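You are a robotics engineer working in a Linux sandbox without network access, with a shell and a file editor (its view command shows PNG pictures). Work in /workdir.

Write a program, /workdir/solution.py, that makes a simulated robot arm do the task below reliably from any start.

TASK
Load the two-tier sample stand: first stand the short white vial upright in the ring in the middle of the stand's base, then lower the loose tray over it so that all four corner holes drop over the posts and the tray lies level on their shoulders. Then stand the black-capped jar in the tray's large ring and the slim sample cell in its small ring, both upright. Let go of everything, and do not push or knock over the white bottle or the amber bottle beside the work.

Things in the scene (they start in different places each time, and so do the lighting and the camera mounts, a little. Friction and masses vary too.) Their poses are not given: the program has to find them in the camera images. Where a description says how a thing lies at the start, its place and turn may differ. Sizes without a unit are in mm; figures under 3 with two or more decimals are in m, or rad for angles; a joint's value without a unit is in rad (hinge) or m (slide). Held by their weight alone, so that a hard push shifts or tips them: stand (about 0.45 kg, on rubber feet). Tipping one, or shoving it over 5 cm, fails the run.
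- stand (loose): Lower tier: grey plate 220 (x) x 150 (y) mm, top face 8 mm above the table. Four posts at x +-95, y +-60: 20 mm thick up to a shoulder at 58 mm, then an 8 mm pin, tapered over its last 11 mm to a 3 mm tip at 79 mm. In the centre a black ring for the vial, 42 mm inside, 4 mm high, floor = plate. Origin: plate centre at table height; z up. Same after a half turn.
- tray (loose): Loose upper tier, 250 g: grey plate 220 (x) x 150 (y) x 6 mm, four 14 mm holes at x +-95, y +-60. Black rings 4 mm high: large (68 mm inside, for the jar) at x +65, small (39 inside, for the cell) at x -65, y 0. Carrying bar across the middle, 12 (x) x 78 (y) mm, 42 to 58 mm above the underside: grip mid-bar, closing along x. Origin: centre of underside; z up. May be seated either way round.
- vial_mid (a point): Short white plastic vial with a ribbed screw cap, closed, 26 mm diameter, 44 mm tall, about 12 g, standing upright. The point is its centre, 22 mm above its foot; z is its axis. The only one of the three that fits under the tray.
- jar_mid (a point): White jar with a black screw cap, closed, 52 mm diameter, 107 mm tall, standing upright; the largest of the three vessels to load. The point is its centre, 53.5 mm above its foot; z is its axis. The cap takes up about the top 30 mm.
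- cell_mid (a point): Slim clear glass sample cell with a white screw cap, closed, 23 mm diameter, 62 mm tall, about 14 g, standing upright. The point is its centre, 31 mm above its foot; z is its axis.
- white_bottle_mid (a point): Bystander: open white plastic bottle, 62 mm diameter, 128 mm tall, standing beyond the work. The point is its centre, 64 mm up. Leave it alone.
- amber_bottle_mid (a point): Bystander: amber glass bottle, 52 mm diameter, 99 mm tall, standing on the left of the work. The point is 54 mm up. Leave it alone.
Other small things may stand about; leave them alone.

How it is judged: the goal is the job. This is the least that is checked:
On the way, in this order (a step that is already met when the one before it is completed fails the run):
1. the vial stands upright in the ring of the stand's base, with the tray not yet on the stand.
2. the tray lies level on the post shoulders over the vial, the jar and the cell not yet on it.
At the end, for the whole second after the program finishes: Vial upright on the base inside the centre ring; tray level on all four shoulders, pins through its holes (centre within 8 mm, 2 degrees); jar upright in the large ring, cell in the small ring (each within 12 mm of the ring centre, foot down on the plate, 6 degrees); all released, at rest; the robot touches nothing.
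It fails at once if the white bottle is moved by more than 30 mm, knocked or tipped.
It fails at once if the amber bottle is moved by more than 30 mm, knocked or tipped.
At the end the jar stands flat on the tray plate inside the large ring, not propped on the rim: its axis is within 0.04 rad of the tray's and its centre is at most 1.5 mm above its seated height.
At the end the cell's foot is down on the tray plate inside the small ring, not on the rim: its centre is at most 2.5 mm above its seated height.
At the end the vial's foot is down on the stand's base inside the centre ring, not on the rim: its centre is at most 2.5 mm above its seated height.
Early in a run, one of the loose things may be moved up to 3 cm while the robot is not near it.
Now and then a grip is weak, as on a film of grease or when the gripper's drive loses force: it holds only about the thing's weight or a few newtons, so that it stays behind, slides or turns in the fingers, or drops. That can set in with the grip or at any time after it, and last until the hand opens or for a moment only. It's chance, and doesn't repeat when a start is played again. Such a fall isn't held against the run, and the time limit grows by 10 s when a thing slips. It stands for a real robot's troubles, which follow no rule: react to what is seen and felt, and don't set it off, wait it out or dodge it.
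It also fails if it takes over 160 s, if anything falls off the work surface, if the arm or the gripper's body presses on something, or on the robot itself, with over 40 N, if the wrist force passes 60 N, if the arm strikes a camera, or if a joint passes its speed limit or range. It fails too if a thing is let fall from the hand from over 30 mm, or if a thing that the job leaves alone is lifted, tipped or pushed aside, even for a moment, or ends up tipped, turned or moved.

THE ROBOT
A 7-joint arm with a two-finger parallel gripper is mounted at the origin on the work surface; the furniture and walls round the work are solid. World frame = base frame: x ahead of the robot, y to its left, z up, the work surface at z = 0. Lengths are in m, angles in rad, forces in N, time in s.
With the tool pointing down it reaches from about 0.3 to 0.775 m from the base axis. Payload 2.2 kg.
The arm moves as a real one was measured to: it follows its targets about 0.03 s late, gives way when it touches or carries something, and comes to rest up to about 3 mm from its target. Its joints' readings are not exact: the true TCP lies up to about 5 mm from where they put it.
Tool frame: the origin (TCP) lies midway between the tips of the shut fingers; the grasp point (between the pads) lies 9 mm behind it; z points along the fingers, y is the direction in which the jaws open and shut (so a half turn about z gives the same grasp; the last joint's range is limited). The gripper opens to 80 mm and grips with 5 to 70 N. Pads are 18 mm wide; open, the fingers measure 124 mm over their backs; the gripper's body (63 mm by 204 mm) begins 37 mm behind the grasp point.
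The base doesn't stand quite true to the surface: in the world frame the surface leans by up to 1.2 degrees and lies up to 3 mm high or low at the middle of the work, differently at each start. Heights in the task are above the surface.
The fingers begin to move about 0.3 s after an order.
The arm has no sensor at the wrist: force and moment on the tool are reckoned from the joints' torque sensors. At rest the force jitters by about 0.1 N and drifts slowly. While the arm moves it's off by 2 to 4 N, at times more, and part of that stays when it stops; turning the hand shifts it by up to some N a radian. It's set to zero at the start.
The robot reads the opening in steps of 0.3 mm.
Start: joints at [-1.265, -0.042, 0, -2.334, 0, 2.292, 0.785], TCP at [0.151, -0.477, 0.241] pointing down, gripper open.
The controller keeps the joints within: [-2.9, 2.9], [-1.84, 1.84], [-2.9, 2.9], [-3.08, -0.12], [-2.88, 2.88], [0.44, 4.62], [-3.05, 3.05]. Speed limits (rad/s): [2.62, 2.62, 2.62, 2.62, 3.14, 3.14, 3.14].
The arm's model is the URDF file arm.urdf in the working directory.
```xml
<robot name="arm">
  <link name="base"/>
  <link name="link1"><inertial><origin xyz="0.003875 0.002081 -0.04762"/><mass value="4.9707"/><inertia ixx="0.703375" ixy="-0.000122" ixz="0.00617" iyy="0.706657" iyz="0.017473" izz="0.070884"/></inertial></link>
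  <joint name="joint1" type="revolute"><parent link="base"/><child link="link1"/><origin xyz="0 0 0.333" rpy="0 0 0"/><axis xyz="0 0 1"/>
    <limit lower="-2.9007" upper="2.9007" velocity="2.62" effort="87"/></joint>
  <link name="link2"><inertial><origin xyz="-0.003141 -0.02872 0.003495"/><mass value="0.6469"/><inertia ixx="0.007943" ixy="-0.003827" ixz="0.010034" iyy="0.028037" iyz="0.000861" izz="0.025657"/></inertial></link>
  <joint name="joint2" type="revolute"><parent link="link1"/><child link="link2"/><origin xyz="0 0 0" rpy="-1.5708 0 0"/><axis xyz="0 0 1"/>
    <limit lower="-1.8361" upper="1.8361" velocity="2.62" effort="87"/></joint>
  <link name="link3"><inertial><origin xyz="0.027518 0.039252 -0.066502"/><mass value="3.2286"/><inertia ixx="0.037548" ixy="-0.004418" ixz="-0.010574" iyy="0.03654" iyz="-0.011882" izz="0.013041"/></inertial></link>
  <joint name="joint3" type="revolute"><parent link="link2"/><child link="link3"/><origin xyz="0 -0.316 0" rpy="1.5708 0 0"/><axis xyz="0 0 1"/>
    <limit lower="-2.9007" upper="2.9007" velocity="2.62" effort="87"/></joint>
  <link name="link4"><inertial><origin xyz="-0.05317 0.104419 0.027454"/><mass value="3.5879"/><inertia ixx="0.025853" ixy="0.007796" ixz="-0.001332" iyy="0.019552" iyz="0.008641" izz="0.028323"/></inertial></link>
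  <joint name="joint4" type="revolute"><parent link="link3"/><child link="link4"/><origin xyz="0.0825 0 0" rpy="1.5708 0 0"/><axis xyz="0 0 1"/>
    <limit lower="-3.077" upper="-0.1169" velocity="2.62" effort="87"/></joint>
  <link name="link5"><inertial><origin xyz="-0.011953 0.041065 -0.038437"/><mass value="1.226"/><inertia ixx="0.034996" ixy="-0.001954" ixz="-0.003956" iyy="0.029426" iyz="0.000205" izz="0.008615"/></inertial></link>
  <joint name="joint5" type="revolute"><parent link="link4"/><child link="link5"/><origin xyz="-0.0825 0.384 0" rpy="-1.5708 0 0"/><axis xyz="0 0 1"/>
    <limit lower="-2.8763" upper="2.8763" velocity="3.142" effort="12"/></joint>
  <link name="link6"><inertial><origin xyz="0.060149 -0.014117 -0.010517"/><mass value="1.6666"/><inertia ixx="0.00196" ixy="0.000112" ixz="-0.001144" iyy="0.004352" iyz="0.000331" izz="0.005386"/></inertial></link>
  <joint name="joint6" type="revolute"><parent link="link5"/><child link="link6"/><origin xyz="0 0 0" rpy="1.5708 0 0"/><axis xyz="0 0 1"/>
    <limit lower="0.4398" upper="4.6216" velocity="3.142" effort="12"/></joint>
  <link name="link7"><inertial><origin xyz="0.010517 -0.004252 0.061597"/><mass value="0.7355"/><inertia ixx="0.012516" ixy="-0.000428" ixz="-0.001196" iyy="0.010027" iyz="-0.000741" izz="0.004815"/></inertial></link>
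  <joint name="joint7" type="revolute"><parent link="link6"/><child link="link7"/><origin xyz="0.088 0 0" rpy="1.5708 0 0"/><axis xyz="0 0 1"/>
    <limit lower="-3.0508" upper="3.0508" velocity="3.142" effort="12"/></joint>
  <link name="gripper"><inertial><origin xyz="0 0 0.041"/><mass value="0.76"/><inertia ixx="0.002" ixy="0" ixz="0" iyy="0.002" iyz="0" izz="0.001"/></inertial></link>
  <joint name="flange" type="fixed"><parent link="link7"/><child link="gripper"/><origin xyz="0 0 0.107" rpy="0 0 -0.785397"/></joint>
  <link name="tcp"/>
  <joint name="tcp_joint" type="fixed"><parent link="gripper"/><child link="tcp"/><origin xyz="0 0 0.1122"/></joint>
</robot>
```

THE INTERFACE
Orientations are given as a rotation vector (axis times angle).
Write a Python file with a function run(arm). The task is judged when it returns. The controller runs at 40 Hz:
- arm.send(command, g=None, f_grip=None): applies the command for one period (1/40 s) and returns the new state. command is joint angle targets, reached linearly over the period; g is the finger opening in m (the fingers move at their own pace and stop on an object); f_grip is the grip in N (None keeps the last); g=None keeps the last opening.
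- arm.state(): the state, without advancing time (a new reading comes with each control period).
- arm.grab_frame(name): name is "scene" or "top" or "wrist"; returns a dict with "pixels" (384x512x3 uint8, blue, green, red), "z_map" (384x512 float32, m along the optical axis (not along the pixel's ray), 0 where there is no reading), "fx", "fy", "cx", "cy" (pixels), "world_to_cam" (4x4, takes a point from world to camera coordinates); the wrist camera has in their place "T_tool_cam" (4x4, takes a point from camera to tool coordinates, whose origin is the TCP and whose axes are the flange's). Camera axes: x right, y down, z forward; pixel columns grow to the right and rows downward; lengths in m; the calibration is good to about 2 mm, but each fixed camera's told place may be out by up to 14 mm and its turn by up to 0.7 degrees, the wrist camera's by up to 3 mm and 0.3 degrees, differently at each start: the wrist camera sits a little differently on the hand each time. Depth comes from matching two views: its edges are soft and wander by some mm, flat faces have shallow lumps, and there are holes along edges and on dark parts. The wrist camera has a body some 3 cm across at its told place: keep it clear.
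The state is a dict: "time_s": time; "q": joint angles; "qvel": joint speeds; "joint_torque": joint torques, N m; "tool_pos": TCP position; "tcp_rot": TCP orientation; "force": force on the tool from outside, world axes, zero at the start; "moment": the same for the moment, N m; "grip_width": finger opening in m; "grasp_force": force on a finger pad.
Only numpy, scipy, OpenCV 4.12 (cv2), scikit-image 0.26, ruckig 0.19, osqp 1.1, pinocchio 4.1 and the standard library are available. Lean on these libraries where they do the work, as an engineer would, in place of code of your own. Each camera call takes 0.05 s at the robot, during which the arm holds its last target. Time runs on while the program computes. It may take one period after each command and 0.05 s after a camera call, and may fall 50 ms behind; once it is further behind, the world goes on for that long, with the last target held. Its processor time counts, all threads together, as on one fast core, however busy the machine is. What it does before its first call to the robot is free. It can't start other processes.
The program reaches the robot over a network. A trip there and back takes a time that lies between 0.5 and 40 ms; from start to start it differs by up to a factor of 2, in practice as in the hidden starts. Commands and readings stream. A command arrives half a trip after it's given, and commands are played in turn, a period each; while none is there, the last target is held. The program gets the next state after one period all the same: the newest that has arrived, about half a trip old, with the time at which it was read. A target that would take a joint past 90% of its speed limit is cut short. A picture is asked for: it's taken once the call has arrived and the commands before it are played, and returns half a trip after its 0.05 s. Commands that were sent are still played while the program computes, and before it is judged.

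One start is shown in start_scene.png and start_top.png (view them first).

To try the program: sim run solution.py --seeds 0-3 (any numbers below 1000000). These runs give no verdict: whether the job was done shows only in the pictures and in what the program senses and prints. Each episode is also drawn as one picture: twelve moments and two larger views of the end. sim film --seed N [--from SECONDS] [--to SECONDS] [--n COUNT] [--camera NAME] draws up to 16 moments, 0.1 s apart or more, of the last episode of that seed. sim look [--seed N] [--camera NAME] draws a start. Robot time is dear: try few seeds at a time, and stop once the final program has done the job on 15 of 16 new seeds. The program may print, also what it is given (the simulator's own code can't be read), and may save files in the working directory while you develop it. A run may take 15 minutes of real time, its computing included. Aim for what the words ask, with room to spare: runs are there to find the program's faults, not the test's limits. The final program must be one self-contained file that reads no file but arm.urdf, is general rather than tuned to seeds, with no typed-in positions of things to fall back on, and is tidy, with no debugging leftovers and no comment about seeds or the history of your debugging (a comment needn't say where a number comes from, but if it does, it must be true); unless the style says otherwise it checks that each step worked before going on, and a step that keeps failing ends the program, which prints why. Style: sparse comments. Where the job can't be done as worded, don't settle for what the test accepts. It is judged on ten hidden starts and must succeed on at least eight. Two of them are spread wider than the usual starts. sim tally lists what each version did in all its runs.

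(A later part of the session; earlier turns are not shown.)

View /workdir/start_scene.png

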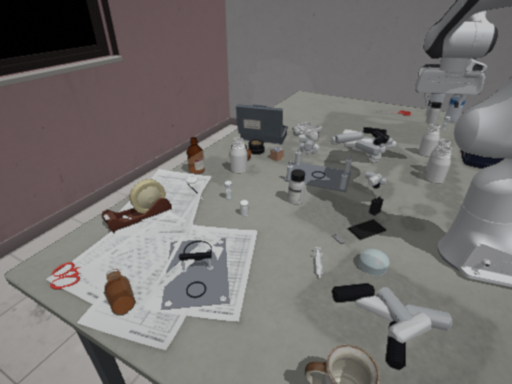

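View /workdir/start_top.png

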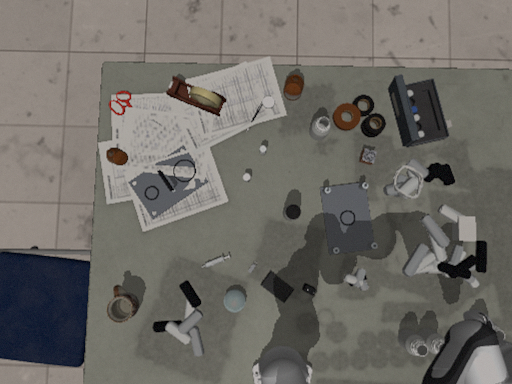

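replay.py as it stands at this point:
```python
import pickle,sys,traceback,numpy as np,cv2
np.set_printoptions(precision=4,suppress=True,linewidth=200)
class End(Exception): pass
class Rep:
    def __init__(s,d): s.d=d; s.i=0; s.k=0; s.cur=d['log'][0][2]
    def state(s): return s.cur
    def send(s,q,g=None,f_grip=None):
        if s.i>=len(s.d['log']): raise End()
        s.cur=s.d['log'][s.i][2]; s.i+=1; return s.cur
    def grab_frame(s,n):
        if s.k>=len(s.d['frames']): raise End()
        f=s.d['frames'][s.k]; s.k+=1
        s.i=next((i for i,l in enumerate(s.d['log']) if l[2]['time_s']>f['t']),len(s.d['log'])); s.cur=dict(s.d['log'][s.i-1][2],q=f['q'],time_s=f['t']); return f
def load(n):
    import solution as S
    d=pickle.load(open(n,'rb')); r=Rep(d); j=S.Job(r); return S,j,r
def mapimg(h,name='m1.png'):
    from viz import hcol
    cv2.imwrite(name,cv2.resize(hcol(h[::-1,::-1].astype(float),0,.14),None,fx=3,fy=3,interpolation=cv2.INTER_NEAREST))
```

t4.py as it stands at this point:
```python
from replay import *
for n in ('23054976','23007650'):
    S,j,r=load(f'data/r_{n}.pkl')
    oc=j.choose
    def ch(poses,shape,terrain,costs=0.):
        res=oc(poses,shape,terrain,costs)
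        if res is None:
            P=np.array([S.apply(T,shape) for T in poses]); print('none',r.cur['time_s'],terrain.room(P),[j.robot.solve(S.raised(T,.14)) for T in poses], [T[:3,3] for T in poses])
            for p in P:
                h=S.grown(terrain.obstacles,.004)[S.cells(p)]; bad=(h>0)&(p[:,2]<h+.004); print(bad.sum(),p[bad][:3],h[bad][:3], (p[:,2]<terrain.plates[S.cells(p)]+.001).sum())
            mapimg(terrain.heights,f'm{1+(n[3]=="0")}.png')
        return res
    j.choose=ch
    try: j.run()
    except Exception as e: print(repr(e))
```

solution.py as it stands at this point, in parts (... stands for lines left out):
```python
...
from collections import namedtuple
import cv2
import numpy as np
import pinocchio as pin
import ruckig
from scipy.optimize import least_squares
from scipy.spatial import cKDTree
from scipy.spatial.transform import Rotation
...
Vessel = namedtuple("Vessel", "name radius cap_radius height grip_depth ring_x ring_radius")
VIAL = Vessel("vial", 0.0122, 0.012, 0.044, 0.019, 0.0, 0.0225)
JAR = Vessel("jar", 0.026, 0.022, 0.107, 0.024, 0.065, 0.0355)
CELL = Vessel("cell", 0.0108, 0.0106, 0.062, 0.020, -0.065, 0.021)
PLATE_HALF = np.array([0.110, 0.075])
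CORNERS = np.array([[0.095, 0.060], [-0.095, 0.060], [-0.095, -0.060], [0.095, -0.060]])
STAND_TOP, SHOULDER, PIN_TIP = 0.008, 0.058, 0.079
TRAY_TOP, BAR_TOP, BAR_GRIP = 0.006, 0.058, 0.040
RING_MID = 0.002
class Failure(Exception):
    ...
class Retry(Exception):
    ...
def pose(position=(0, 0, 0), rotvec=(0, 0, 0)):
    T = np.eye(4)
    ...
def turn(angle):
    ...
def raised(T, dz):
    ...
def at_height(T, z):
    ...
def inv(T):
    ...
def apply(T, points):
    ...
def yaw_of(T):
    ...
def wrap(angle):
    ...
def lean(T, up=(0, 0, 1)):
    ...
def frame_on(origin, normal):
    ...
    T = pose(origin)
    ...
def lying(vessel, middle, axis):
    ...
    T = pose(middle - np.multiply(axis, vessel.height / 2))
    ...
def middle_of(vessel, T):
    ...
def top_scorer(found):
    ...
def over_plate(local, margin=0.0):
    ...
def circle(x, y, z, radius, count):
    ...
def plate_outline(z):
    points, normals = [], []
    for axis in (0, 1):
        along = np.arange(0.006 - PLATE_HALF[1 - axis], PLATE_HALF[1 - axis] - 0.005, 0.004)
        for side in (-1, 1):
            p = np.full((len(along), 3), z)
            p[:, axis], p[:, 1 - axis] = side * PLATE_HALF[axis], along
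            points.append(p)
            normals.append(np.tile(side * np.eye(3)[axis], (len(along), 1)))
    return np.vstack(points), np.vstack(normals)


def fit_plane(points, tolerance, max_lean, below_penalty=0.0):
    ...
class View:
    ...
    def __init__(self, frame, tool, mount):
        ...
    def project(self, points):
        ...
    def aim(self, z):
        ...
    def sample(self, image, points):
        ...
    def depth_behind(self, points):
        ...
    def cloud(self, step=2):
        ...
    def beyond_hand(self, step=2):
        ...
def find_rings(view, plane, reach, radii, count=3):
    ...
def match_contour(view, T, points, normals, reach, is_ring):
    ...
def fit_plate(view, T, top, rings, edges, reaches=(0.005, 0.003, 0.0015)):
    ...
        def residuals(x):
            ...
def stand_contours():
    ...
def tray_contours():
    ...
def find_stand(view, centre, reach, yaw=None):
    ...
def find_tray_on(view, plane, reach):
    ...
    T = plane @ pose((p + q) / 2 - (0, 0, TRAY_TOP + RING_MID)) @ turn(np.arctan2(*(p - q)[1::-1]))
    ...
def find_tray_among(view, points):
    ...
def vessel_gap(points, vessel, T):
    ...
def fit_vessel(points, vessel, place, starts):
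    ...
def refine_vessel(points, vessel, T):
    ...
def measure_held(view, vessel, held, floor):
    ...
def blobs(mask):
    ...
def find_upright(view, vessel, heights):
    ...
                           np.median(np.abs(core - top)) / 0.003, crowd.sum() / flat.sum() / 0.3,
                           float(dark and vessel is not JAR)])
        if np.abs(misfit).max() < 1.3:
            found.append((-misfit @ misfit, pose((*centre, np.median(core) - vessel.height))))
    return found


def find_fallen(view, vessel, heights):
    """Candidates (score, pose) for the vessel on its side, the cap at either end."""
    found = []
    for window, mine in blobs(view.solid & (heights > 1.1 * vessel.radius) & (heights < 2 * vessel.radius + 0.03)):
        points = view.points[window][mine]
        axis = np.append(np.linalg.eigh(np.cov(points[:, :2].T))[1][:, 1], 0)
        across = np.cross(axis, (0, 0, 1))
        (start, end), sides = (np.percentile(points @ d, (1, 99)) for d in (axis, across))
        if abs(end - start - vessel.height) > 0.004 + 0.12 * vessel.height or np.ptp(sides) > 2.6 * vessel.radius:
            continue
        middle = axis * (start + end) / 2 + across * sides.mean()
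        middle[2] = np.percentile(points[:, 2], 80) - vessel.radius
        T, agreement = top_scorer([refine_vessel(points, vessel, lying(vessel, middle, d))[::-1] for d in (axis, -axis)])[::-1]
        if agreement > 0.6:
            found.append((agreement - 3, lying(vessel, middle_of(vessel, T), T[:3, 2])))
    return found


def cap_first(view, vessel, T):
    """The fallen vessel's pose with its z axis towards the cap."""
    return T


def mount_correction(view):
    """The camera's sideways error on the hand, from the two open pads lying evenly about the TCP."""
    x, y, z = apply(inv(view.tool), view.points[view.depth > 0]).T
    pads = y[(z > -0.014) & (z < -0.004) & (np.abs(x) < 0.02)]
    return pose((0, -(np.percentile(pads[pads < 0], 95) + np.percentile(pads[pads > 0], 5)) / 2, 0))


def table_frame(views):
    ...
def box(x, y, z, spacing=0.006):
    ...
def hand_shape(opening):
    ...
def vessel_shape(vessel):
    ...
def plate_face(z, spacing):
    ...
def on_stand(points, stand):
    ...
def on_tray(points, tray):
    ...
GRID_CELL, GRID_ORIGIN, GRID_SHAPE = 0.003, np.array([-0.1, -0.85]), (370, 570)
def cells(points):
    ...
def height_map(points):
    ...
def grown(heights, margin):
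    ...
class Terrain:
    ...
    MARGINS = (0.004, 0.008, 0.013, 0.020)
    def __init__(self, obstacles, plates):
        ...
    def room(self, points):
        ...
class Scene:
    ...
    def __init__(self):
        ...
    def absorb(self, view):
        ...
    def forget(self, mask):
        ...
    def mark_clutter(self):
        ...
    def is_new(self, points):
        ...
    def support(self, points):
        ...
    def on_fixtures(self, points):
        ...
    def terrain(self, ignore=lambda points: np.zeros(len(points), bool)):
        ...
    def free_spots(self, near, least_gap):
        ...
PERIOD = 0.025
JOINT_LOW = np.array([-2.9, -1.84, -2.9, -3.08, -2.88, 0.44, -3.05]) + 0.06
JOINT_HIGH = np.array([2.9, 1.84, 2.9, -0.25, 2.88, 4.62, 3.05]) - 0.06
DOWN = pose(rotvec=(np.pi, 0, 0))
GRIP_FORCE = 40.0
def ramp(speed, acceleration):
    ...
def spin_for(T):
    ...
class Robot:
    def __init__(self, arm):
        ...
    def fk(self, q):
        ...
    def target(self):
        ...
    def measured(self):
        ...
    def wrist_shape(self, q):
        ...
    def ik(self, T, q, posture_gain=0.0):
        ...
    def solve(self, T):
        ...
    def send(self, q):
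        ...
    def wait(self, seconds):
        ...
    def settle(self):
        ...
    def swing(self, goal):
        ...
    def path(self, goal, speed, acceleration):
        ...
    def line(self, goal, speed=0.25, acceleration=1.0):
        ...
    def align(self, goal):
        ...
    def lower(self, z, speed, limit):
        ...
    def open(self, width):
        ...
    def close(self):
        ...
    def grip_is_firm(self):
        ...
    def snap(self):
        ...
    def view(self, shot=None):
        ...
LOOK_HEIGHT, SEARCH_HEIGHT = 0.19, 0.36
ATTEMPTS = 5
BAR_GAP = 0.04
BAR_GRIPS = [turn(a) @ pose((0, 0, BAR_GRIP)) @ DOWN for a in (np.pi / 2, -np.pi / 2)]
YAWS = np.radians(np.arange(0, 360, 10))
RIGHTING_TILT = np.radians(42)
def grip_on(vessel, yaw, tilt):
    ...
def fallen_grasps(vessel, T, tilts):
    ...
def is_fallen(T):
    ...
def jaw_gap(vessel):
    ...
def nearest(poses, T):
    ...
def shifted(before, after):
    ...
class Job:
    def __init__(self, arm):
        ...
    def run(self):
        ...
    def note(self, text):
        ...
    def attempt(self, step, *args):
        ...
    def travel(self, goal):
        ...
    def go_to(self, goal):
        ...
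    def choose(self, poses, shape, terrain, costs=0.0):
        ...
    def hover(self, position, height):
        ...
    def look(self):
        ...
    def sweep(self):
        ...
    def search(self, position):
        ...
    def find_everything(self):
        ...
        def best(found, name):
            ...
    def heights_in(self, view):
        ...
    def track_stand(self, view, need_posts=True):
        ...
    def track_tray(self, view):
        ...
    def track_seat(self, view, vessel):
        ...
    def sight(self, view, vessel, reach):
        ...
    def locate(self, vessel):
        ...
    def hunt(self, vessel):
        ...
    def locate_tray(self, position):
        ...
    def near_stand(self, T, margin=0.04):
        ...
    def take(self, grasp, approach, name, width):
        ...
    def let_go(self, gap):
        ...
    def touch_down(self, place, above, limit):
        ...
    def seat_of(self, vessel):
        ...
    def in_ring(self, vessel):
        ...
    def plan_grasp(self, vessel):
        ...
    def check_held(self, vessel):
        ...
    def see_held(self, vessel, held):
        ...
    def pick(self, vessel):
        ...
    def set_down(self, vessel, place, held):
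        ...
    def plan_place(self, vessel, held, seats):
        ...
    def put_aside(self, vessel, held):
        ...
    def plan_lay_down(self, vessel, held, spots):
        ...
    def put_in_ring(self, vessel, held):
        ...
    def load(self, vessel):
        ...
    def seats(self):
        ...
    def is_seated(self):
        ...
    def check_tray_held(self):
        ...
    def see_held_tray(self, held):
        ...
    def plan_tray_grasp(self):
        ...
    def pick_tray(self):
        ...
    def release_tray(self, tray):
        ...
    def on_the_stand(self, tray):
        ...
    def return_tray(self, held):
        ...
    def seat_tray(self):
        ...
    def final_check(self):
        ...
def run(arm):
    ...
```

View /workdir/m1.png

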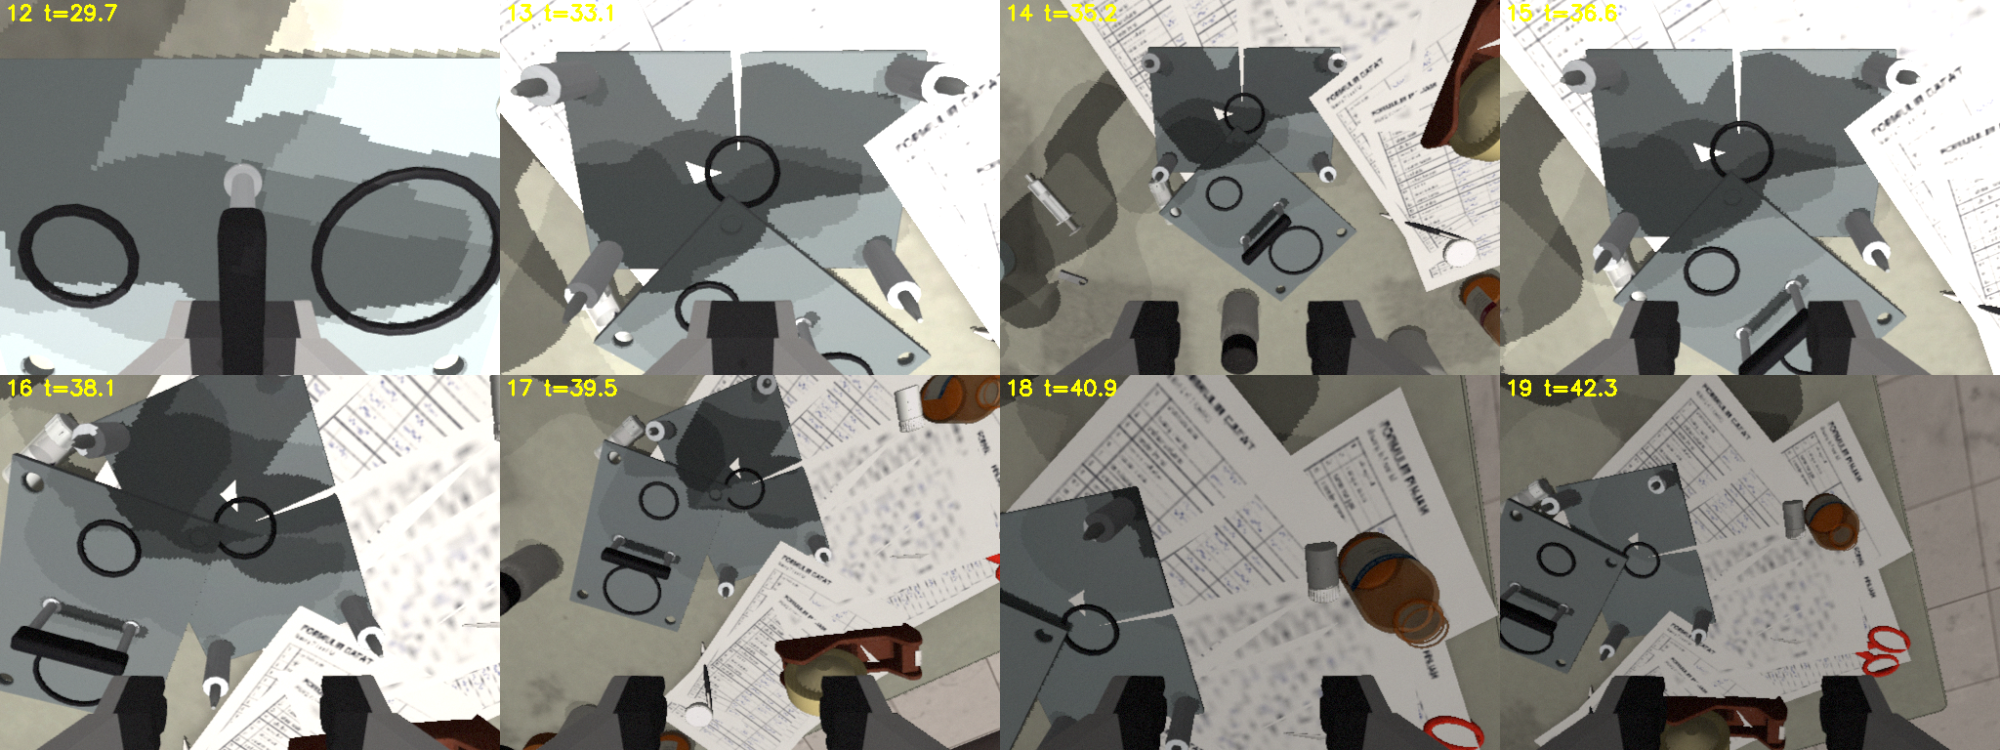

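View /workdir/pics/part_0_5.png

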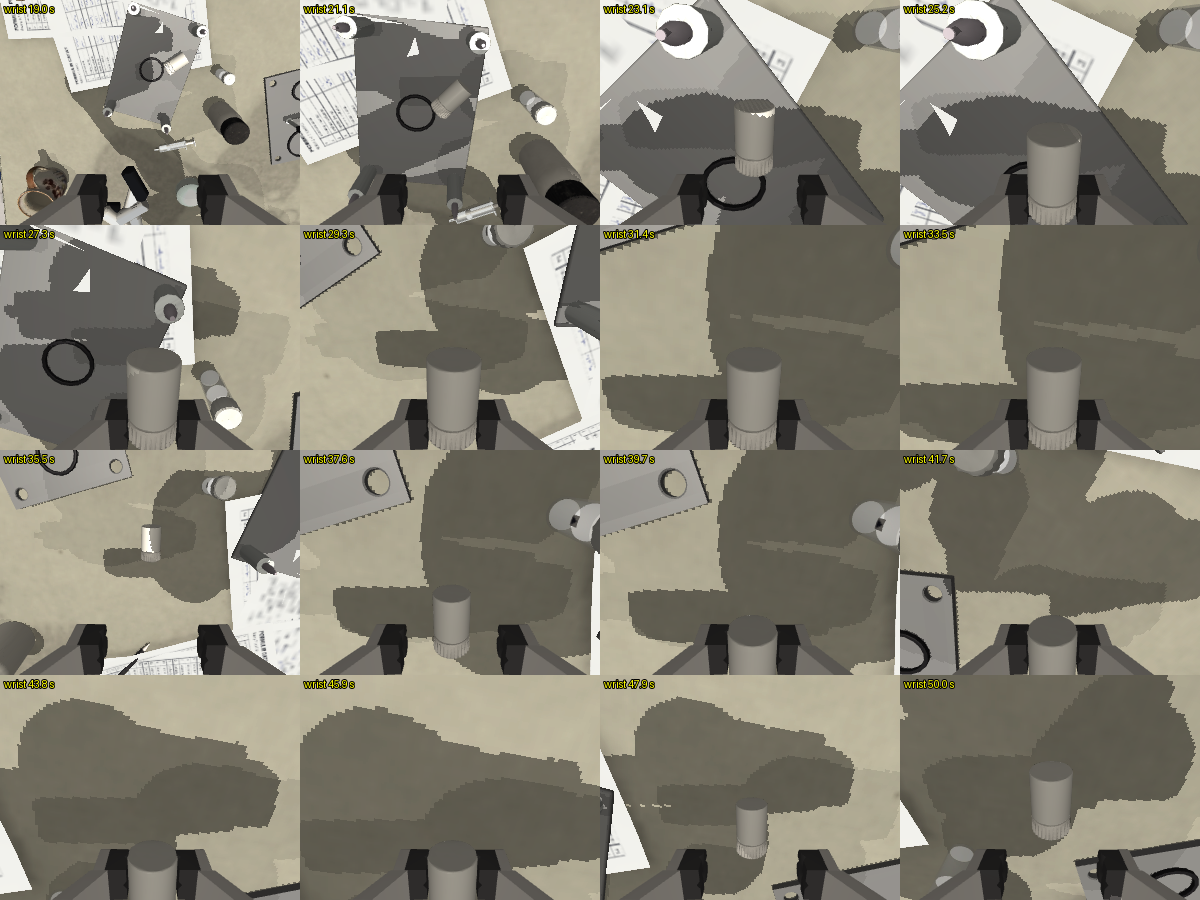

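```bash
cd /workdir; cat > t5.py <<'E'
from replay import *
import pickle
# salvage truncated log
u=pickle._Unpickler(open('data/r_23161859_1689.pkl','rb'))
try: u.load()
except Exception as e: pass
fr=[v for v in u.memo.values() if isinstance(v,dict) and 'pixels' in v and 'held' in v]
log=[v for v in u.memo.values() if isinstance(v,list) and len(v)>1000][0]
print(len(fr),len(log))
pickle.dump(dict(log=log,frames=fr),open('data/r_s5.pkl','wb'))
samples=[]
for n in ('s5','23161861_1686','23162260_1691','23162347_1690'):
    S,j,r=load(f'data/r_{n}.pkl')
    os_=j.sight
    def sight(view,vessel,reach):
        ok=os_(view,vessel,reach)
        if ok and S.is_fallen(j.scene.vessels[vessel]): samples.append((n,r.cur['time_s'],vessel.name,j.scene.vessels[vessel],view))
        return ok
    j.sight=sight
    ol=j.locate_tray
    def lt(p): ol(p); print('tray',j.scene.tray,j.scene.stand,j.on_the_stand(j.scene.tray))
    j.locate_tray=lt
    try: j.run()
    except Exception as e: print(repr(e))
pickle.dump(samples,open('data/fallen.pkl','wb'))
ims=[]
for n,t,name,T,v in samples:
    ves={'vial':S.VIAL,'jar':S.JAR,'cell':S.CELL}[name]
    z,a=np.meshgrid(np.linspace(-.1,1.1,240)*ves.height,np.linspace(-1.2,1.2,100))
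    up=np.sign(T[2,0])
    P=np.dstack([up*np.cos(a)*ves.radius,np.sin(a)*ves.radius,z])
    im=np.nan_to_num(v.sample(v.gray,S.apply(T,P))); im=np.clip(im*1.4,0,255).astype(np.uint8); im=np.vstack([np.zeros((16,240),np.uint8),im]); cv2.putText(im,f'{name} {t:.0f} h={v.camera[2,3]:.2f} l={np.degrees(S.lean(T)):.0f}',(2,12),0,.45,255); ims.append(im)
while len(ims)%6: ims.append(ims[0]*0)
cv2.imwrite('m1.png',cv2.resize(np.vstack([np.hstack(ims[i:i+6]) for i in range(0,len(ims),6)]),None,fx=1.3,fy=1.3))
E
python3 t5.py | grep -v standing
```

View /workdir/m1.png

```text
45 6870
 17.9 s: the vial slipped out of the fingers
 19.2 s: found the vial again, fallen
145.8 s: the vial stands 1.7 mm from its ring's centre
154.3 s: the tray slipped out of the fingers
tray [[-0.9072  0.4206 -0.0024  0.4507]
 [-0.4206 -0.9072  0.0046 -0.0406]
 [-0.0003  0.0052  1.     -0.0002]
 [ 0.      0.      0.      1.    ]] [[-0.9923 -0.1241  0.0016  0.4943]
 [ 0.1241 -0.9923 -0.0047  0.3077]
 [ 0.0022 -0.0045  1.      0.0006]
 [ 0.      0.      0.      1.    ]] False
155.7 s: found the tray again
End()
 21.2 s: the vial stands 0.4 mm from its ring's centre
 38.4 s: the tray lies on the shoulders
 51.7 s: the jar stands 2.2 mm from its ring's centre
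 60.6 s: the cell slipped out of the fingers
 61.8 s: found the cell again, fallen
 64.5 s: there is no room to grasp the cell
 67.1 s: there is no room to grasp the cell
 69.7 s: there is no room to grasp the cell
 72.4 s: there is no room to grasp the cell
Failure('there is no room to grasp the cell, after 5 attempts')
 23.1 s: the vial stands 1.9 mm from its ring's centre
 39.6 s: the tray lies on the shoulders
 48.7 s: the jar slipped out of the fingers
 52.8 s: found the jar again, fallen
 83.7 s: the way to the jar's ring was not clear
 91.9 s: the grip on the jar was weak, so it was put back
105.3 s: the way to the jar's ring was not clear
118.7 s: the way to the jar's ring was not clear
Failure("the way to the jar's ring was not clear, after 5 attempts")
 22.4 s: the vial stands 1.4 mm from its ring's centre
 33.9 s: the tray slipped out of the fingers
tray [[ 0.6217  0.7788  0.0828  0.5985]
 [-0.7804  0.625  -0.0185  0.1552]
 [-0.0661 -0.0531  0.9964  0.0119]
 [ 0.      0.      0.      1.    ]] [[-0.988  -0.1546 -0.0035  0.5991]
 [ 0.1546 -0.988  -0.0043  0.298 ]
 [-0.0028 -0.0048  1.      0.0002]
 [ 0.      0.      0.      1.    ]] False
 35.2 s: found the tray again
 42.3 s: there is no room to grasp the vial
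 45.0 s: there is no room to grasp the vial
 47.6 s: there is no room to grasp the vial
 50.4 s: there is no room to grasp the vial
 53.1 s: there is no room to grasp the vial
Failure('there is no room to grasp the vial, after 5 attempts')
```

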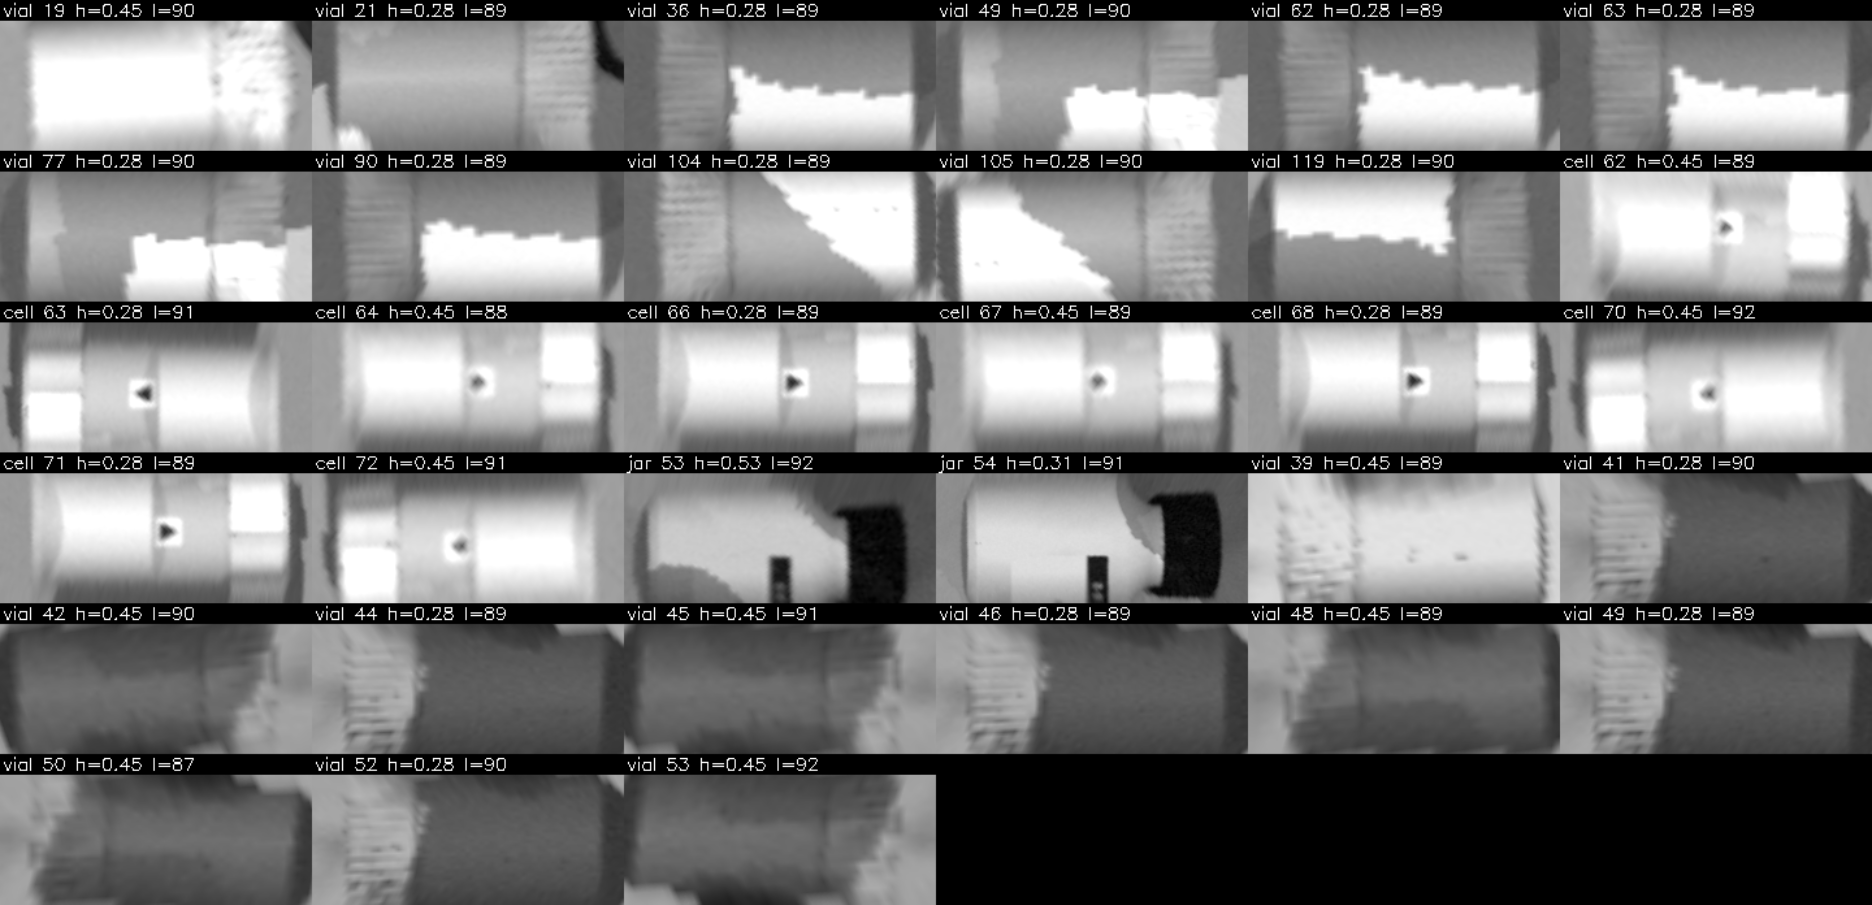

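```bash
cd /workdir; python3 - <<'E'
s=open('solution.py').read()
def rep(a,b,n=1):
    global s
    assert s.count(a)==n,(a,s.count(a)); s=s.replace(a,b)
rep("p = np.full((len(along), 3), z)","p = np.full((len(along), 3), z, float)")
a=s.index('def find_fallen('); b=s.index('def mount_correction(')
s=s[:a]+'''def cap_evidence(view, vessel, T):
    """How much the end that T's z axis points to looks like the cap: dark, or ribbed above a seam."""
    eye = apply(inv(T), view.camera[:3, 3])
    from_top, angle = np.meshgrid(np.arange(0.003, 0.018, 0.0005),
                                  np.arctan2(eye[1], eye[0]) + np.linspace(-0.9, 0.9, 44))
    side = np.dstack([np.cos(angle), np.sin(angle)]) * vessel.cap_radius
    shade = np.log(np.nan_to_num(view.sample(view.gray, apply(T, np.dstack([side, vessel.height - from_top])))) + 8)
    if vessel is JAR:
        return -np.median(shade)
    cap = cv2.blur(shade[:, :16], (5, 1))
    ribs = np.median(np.abs(cap[:-4] - 2 * cap[2:-2] + cap[4:]))
    seam = np.abs(np.median(shade[:, 18:] - shade[:, 15:-3], axis=0)).max()
    return np.log(ribs + 0.003) + np.log(seam + 0.01)


def find_fallen(view, vessel, heights):
    """Candidates (score, pose) for the vessel on its side."""
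    found = []
    for window, mine in blobs(view.solid & (heights > 1.1 * vessel.radius) & (heights < 2 * vessel.radius + 0.03)):
        points = view.points[window][mine]
        axis = np.append(np.linalg.eigh(np.cov(points[:, :2].T))[1][:, 1], 0)
        across = np.cross(axis, (0, 0, 1))
        ends, sides = (np.percentile(points @ d, (1, 99)) for d in (axis, across))
        if abs(np.ptp(ends) - vessel.height) > 0.003 + 0.12 * vessel.height or np.ptp(sides) > 2.6 * vessel.radius:
            continue
        middle = axis * ends.mean() + across * sides.mean()
        middle[2] = np.percentile(points[:, 2], 80) - vessel.radius
        fits = [refine_vessel(points, vessel, lying(vessel, middle, d)) for d in (axis, -axis)]
        T, agreement = max(fits, key=lambda fit: cap_evidence(view, vessel, fit[0]))
        if agreement > 0.6:
            found.append((agreement, lying(vessel, middle_of(vessel, T), T[:3, 2])))
    return found


'''+s[b:]
open('solution.py','w').write(s)
E
cat > t6.py <<'E'
from replay import *
import solution as S
for n,t,name,T,v in pickle.load(open('data/fallen.pkl','rb')):
    ves={'vial':S.VIAL,'jar':S.JAR,'cell':S.CELL}[name]
    F=S.lying(ves,S.middle_of(ves,T),-T[:3,2])
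    print(name,round(t),round(v.camera[2,3],2),round(S.cap_evidence(v,ves,T)-S.cap_evidence(v,ves,F),2),end=' | ')
print()
def show(n,a,b,k=3):
    d=pickle.load(open(n,'rb'))
    for c,g,st in [l for l in d['log'] if a<l[2]['time_s']<b][::k]:
        print(f"{st['time_s']:.2f} p={st['tool_pos']} g={g} w={st['grip_width']*1e3:.1f} gf={st['grasp_force']:.1f}",np.round(st['force'],1))
show('data/r_s5.pkl',151.5,154); show('data/r_23162260_1691.pkl',87,90); show('data/r_22718766.pkl',42.5,45.5,6)
E
python3 t6.py
```

```text
vial 19 0.45 3.23 | vial 21 0.28 4.28 | vial 36 0.28 -4.65 | vial 49 0.28 3.94 | vial 62 0.28 -4.61 | vial 63 0.28 -4.78 | vial 77 0.28 3.49 | vial 90 0.28 -5.16 | vial 104 0.28 -4.22 | vial 105 0.28 4.57 | vial 119 0.28 4.74 | cell 62 0.45 3.21 | cell 63 0.28 -3.67 | cell 64 0.45 2.83 | cell 66 0.28 3.35 | cell 67 0.45 3.1 | cell 68 0.28 3.58 | cell 70 0.45 -3.53 | cell 71 0.28 3.6 | cell 72 0.45 -3.21 | jar 53 0.53 2.18 | jar 54 0.31 2.2 | vial 39 0.45 -3.84 | vial 41 0.28 -4.62 | vial 42 0.45 2.22 | vial 44 0.28 -4.44 | vial 45 0.45 2.68 | vial 46 0.28 -4.42 | vial 48 0.45 -2.66 | vial 49 0.28 -4.26 | vial 50 0.45 -2.5 | vial 52 0.28 -3.95 | vial 53 0.45 2.54 | 
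151.51 p=[ 0.449  -0.043   0.0524] g=0.04 w=40.0 gf=0.0 [ 2.9 -5.6  0. ]
151.58 p=[ 0.4492 -0.043   0.0458] g=0.04 w=40.0 gf=0.0 [ 2.6 -7.4 -0.2]
151.66 p=[ 0.4495 -0.0429  0.0409] g=0.04 w=40.0 gf=0.0 [ 2.5 -5.3 -0.5]
151.73 p=[ 0.4497 -0.0429  0.0376] g=0.04 w=40.0 gf=0.0 [ 2.5 -5.8 -0.9]
151.81 p=[ 0.4498 -0.0429  0.0364] g=0.04 w=40.0 gf=0.0 [ 2.4 -5.8 -0.7]
151.88 p=[ 0.4502 -0.0429  0.0366] g=0.0 w=40.0 gf=0.0 [ 2.5 -6.4  0. ]
151.96 p=[ 0.4505 -0.0429  0.0367] g=0.0 w=40.0 gf=0.0 [ 2.8 -6.3 -0.1]
152.03 p=[ 0.4505 -0.0429  0.0367] g=0.0 w=40.0 gf=0.0 [ 2.5 -6.4  0.1]
152.11 p=[ 0.4505 -0.0429  0.0367] g=0.0 w=40.0 gf=0.0 [ 2.6 -6.3 -0. ]
152.18 p=[ 0.4505 -0.0429  0.0367] g=0.0 w=38.4 gf=0.0 [ 2.7 -6.1  0. ]
152.26 p=[ 0.4505 -0.0429  0.0367] g=0.0 w=32.2 gf=0.0 [ 2.6 -6.2 -0. ]
152.33 p=[ 0.4505 -0.0429  0.0367] g=0.0 w=25.0 gf=0.0 [ 2.6 -6.2 -0.1]
152.41 p=[ 0.4505 -0.0429  0.0367] g=0.0 w=17.8 gf=0.0 [ 2.7 -6.2 -0.2]
152.48 p=[ 0.4504 -0.043   0.0367] g=0.0 w=11.7 gf=40.0 [ 3.2 -6.1 -2.1]
152.56 p=[ 0.4504 -0.043   0.0367] g=0.0 w=11.7 gf=40.0 [ 2.8 -6.1 -1.2]
152.63 p=[ 0.4504 -0.043   0.0367] g=0.0 w=11.7 gf=40.0 [ 2.8 -6.1 -1.3]
152.71 p=[ 0.4504 -0.043   0.0367] g=0.0 w=12.0 gf=17.7 [ 2.8 -6.  -0.9]
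152.78 p=[ 0.4505 -0.043   0.0368] g=0.0 w=12.0 gf=15.9 [ 2.4 -6.1 -1.7]
152.86 p=[ 0.4509 -0.043   0.0383] g=0.0 w=12.0 gf=15.9 [ 2.6 -6.4 -2.5]
152.93 p=[ 0.4515 -0.0431  0.0432] g=0.0 w=12.0 gf=15.8 [ 1.9 -5.9 -3.2]
153.01 p=[ 0.4518 -0.0432  0.051 ] g=0.0 w=11.7 gf=15.8 [ 3.  -7.2 -1.3]
153.08 p=[ 0.4518 -0.0431  0.059 ] g=0.0 w=5.6 gf=0.0 [ 3.2 -7.1 -1. ]
153.16 p=[ 0.4519 -0.043   0.0653] g=0.0 w=1.1 gf=0.0 [ 3.4 -7.   0.2]
153.23 p=[ 0.4515 -0.0429  0.0679] g=0.0 w=0.6 gf=0.0 [ 3.3 -7.3  1.3]
153.31 p=[ 0.451  -0.0429  0.0677] g=0.0 w=0.6 gf=0.0 [ 2.5 -7.1 -0.3]
153.38 p=[ 0.4505 -0.0429  0.0673] g=0.0 w=0.6 gf=0.0 [ 2.9 -7.3 -0.5]
153.46 p=[ 0.4504 -0.0429  0.0673] g=0.0 w=0.6 gf=0.0 [ 3.2 -7.1 -0.6]
153.59 p=[ 0.4504 -0.0429  0.0673] g=0.04 w=0.6 gf=0.0 [ 3.2 -7.1 -0.5]
153.67 p=[ 0.4504 -0.0429  0.0673] g=0.04 w=0.6 gf=0.0 [ 3.1 -7.2 -0.7]
153.74 p=[ 0.4504 -0.0429  0.0673] g=0.04 w=0.6 gf=0.0 [ 3.2 -7.1 -0.7]
153.82 p=[ 0.4504 -0.0429  0.0673] g=0.04 w=0.6 gf=0.0 [ 3.1 -7.1 -0.8]
153.89 p=[ 0.4504 -0.0429  0.0673] g=0.04 w=3.9 gf=0.0 [ 3.2 -7.2 -0.8]
153.97 p=[ 0.4504 -0.0429  0.0673] g=0.04 w=10.6 gf=0.0 [ 3.2 -7.1 -0.8]
87.01 p=[ 0.597  -0.0596  0.0884] g=0.0 w=75.9 gf=0.0 [-7.4 -1.3  0.5]
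87.08 p=[ 0.597  -0.0596  0.0884] g=0.0 w=74.5 gf=0.0 [-7.5 -1.4  0.8]
87.16 p=[ 0.597  -0.0596  0.0884] g=0.0 w=68.4 gf=0.0 [-7.2 -1.3  1. ]
87.23 p=[ 0.597  -0.0596  0.0884] g=0.0 w=61.2 gf=0.0 [-7.1 -1.5  1. ]
87.31 p=[ 0.597  -0.0596  0.0884] g=0.0 w=53.7 gf=0.0 [-7.3 -1.4  0.8]
87.38 p=[ 0.597  -0.0596  0.0884] g=0.0 w=46.1 gf=0.0 [-7.2 -1.3  0.8]
87.46 p=[ 0.597  -0.0596  0.0884] g=0.0 w=43.9 gf=40.0 [-7.1 -1.5  1. ]
87.53 p=[ 0.597  -0.0596  0.0884] g=0.0 w=43.9 gf=40.0 [-7.  -1.6  1. ]
87.61 p=[ 0.597  -0.0596  0.0884] g=0.0 w=44.2 gf=16.8 [-7.2 -1.2  0. ]
87.68 p=[ 0.5971 -0.0596  0.0886] g=0.0 w=44.5 gf=6.4 [-7.  -1.  -0.1]
87.76 p=[ 0.5974 -0.0596  0.0905] g=0.0 w=44.5 gf=6.1 [-7.7 -1.  -1.6]
87.83 p=[ 0.5979 -0.0597  0.0966] g=0.0 w=44.5 gf=6.1 [-7.  -1.8 -1.9]
87.91 p=[ 0.5982 -0.0597  0.106 ] g=0.0 w=44.5 gf=6.1 [-6.9 -1.5 -1.2]
87.98 p=[ 0.5981 -0.0597  0.1152] g=0.0 w=44.5 gf=6.1 [-6.9 -2.1 -0.2]
88.06 p=[ 0.5977 -0.0597  0.1203] g=0.0 w=44.5 gf=6.1 [-7.  -1.7 -0.6]
88.13 p=[ 0.5974 -0.0596  0.1204] g=0.0 w=44.5 gf=6.1 [-5.7 -1.9 -2.4]
88.21 p=[ 0.5966 -0.0596  0.1188] g=0.0 w=44.5 gf=6.1 [-5.4 -1.5 -2.6]
88.28 p=[ 0.5966 -0.0596  0.1182] g=0.0 w=44.5 gf=6.1 [-6.3 -1.4 -2.7]
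88.36 p=[ 0.5969 -0.0596  0.1183] g=0.0 w=44.5 gf=6.1 [-6.1 -1.3 -2.2]
88.43 p=[ 0.5969 -0.0596  0.1183] g=0.0 w=44.5 gf=6.1 [-5.9 -1.5 -2.3]
88.57 p=[ 0.5969 -0.0596  0.1183] g=0.0 w=44.5 gf=6.1 [-5.9 -1.4 -2.3]
88.64 p=[ 0.5968 -0.0596  0.1181] g=0.0 w=44.5 gf=6.1 [-6.1 -1.5 -1.7]
88.72 p=[ 0.5965 -0.0596  0.1159] g=0.0 w=44.5 gf=6.1 [-6.8 -0.9  0.2]
88.79 p=[ 0.5962 -0.0595  0.1104] g=0.0 w=44.5 gf=6.1 [-7.1 -2.5 -0.7]
88.87 p=[ 0.5961 -0.0595  0.1034] g=0.0 w=44.5 gf=6.1 [-6.4 -0.8 -1. ]
88.94 p=[ 0.5964 -0.0595  0.0992] g=0.0 w=44.5 gf=6.1 [-7.2 -2.5 -1.4]
89.02 p=[ 0.5972 -0.0596  0.0996] g=0.0 w=44.5 gf=6.1 [-7.4 -2.8 -1.1]
89.09 p=[ 0.5982 -0.0597  0.1013] g=0.0 w=44.5 gf=6.1 [-6.6 -2.1  0. ]
89.17 p=[ 0.598  -0.0597  0.1018] g=0.0 w=44.5 gf=6.1 [-7.1 -2.2 -1.3]
89.24 p=[ 0.5978 -0.0597  0.1017] g=0.0 w=44.5 gf=6.1 [-6.8 -2.3 -1.2]
89.32 p=[ 0.5978 -0.0597  0.1017] g=0.0 w=44.5 gf=6.1 [-6.8 -2.3 -1.2]
89.39 p=[ 0.5978 -0.0597  0.1017] g=0.0 w=44.5 gf=6.1 [-6.6 -2.3 -1.2]
89.47 p=[ 0.5977 -0.0597  0.1015] g=0.0 w=44.5 gf=6.1 [-6.7 -2.3 -0.7]
89.54 p=[ 0.5972 -0.0596  0.1005] g=0.0 w=44.5 gf=6.1 [-6.  -1.9 -0.2]
89.62 p=[ 0.5969 -0.0596  0.0988] g=0.0 w=44.5 gf=6.1 [-6.4 -1.3  0.4]
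89.69 p=[ 0.597  -0.0596  0.0971] g=0.0 w=44.5 gf=6.1 [-6.2 -1.4  0.5]
89.77 p=[ 0.597  -0.0596  0.0957] g=0.0 w=44.5 gf=6.1 [-6.5 -1.9  0.3]
89.84 p=[ 0.5969 -0.0596  0.0945] g=0.0 w=44.5 gf=6.1 [-7.  -1.5  0.4]
89.92 p=[ 0.5969 -0.0596  0.0934] g=0.0 w=44.5 gf=6.1 [-7.2 -1.3 -0.4]
89.99 p=[ 0.5968 -0.0596  0.092 ] g=0.0 w=44.5 gf=6.1 [-7.1 -1.7 -0.4]
42.52 p=[0.6198 0.1601 0.1507] g=0.0 w=44.2 gf=14.6 [ -1.7 -14.9   0.5]
42.67 p=[0.6195 0.1599 0.1501] g=0.0 w=44.2 gf=14.6 [ -1.  -14.8  -1.6]
42.88 p=[0.6194 0.1598 0.1498] g=0.0 w=44.2 gf=14.6 [ -0.7 -14.6  -1.2]
43.02 p=[0.6199 0.16   0.1505] g=0.0 w=44.2 gf=14.6 [ -1.1 -14.5  -2.3]
43.17 p=[0.6209 0.1601 0.1622] g=0.0 w=44.2 gf=14.6 [ -1.  -14.6  -2.9]
43.33 p=[0.6203 0.1597 0.1836] g=0.0 w=44.2 gf=14.6 [ -1.3 -14.2  -0.2]
43.48 p=[0.6195 0.1595 0.1884] g=0.0 w=44.2 gf=14.6 [ -2.3 -14.6  -1.8]
43.62 p=[0.6194 0.1587 0.186 ] g=0.0 w=44.2 gf=14.6 [ -3.  -13.9  -1.9]
43.77 p=[0.6241 0.1465 0.1878] g=0.0 w=44.2 gf=14.6 [ -1.9 -12.1  -1.4]
43.92 p=[0.6345 0.1067 0.1922] g=0.0 w=44.2 gf=14.6 [ -2.3 -13.5  -2.1]
44.08 p=[0.6463 0.0446 0.1995] g=0.0 w=44.2 gf=14.6 [ -3.8 -13.4  -2. ]
44.23 p=[ 0.652  -0.0251  0.2068] g=0.0 w=44.2 gf=14.6 [ -3.6 -15.3  -0.9]
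44.38 p=[ 0.6501 -0.0918  0.2144] g=0.0 w=44.2 gf=14.6 [ -4.2 -14.5  -2.1]
44.52 p=[ 0.6416 -0.1565  0.2216] g=0.0 w=44.2 gf=14.6 [ -5.2 -15.1  -0.7]
44.67 p=[ 0.6318 -0.2002  0.2266] g=0.0 w=44.2 gf=14.6 [ -6.5 -14.9  -1.5]
44.83 p=[ 0.6279 -0.2148  0.2287] g=0.0 w=44.2 gf=14.6 [ -6.1 -14.8  -1.5]
44.98 p=[ 0.6281 -0.2143  0.2286] g=0.0 w=44.2 gf=14.6 [ -4.8 -14.4  -2.3]
45.12 p=[ 0.6282 -0.2139  0.2285] g=0.0 w=44.2 gf=14.6 [ -5.1 -14.9  -2.1]
45.34 p=[ 0.6282 -0.2139  0.2281] g=0.0 w=44.2 gf=14.6 [ -5.6 -14.5  -1.6]
45.49 p=[ 0.6279 -0.2138  0.2178] g=0.0 w=44.2 gf=14.6 [ -6.5 -14.7   0.5]
```

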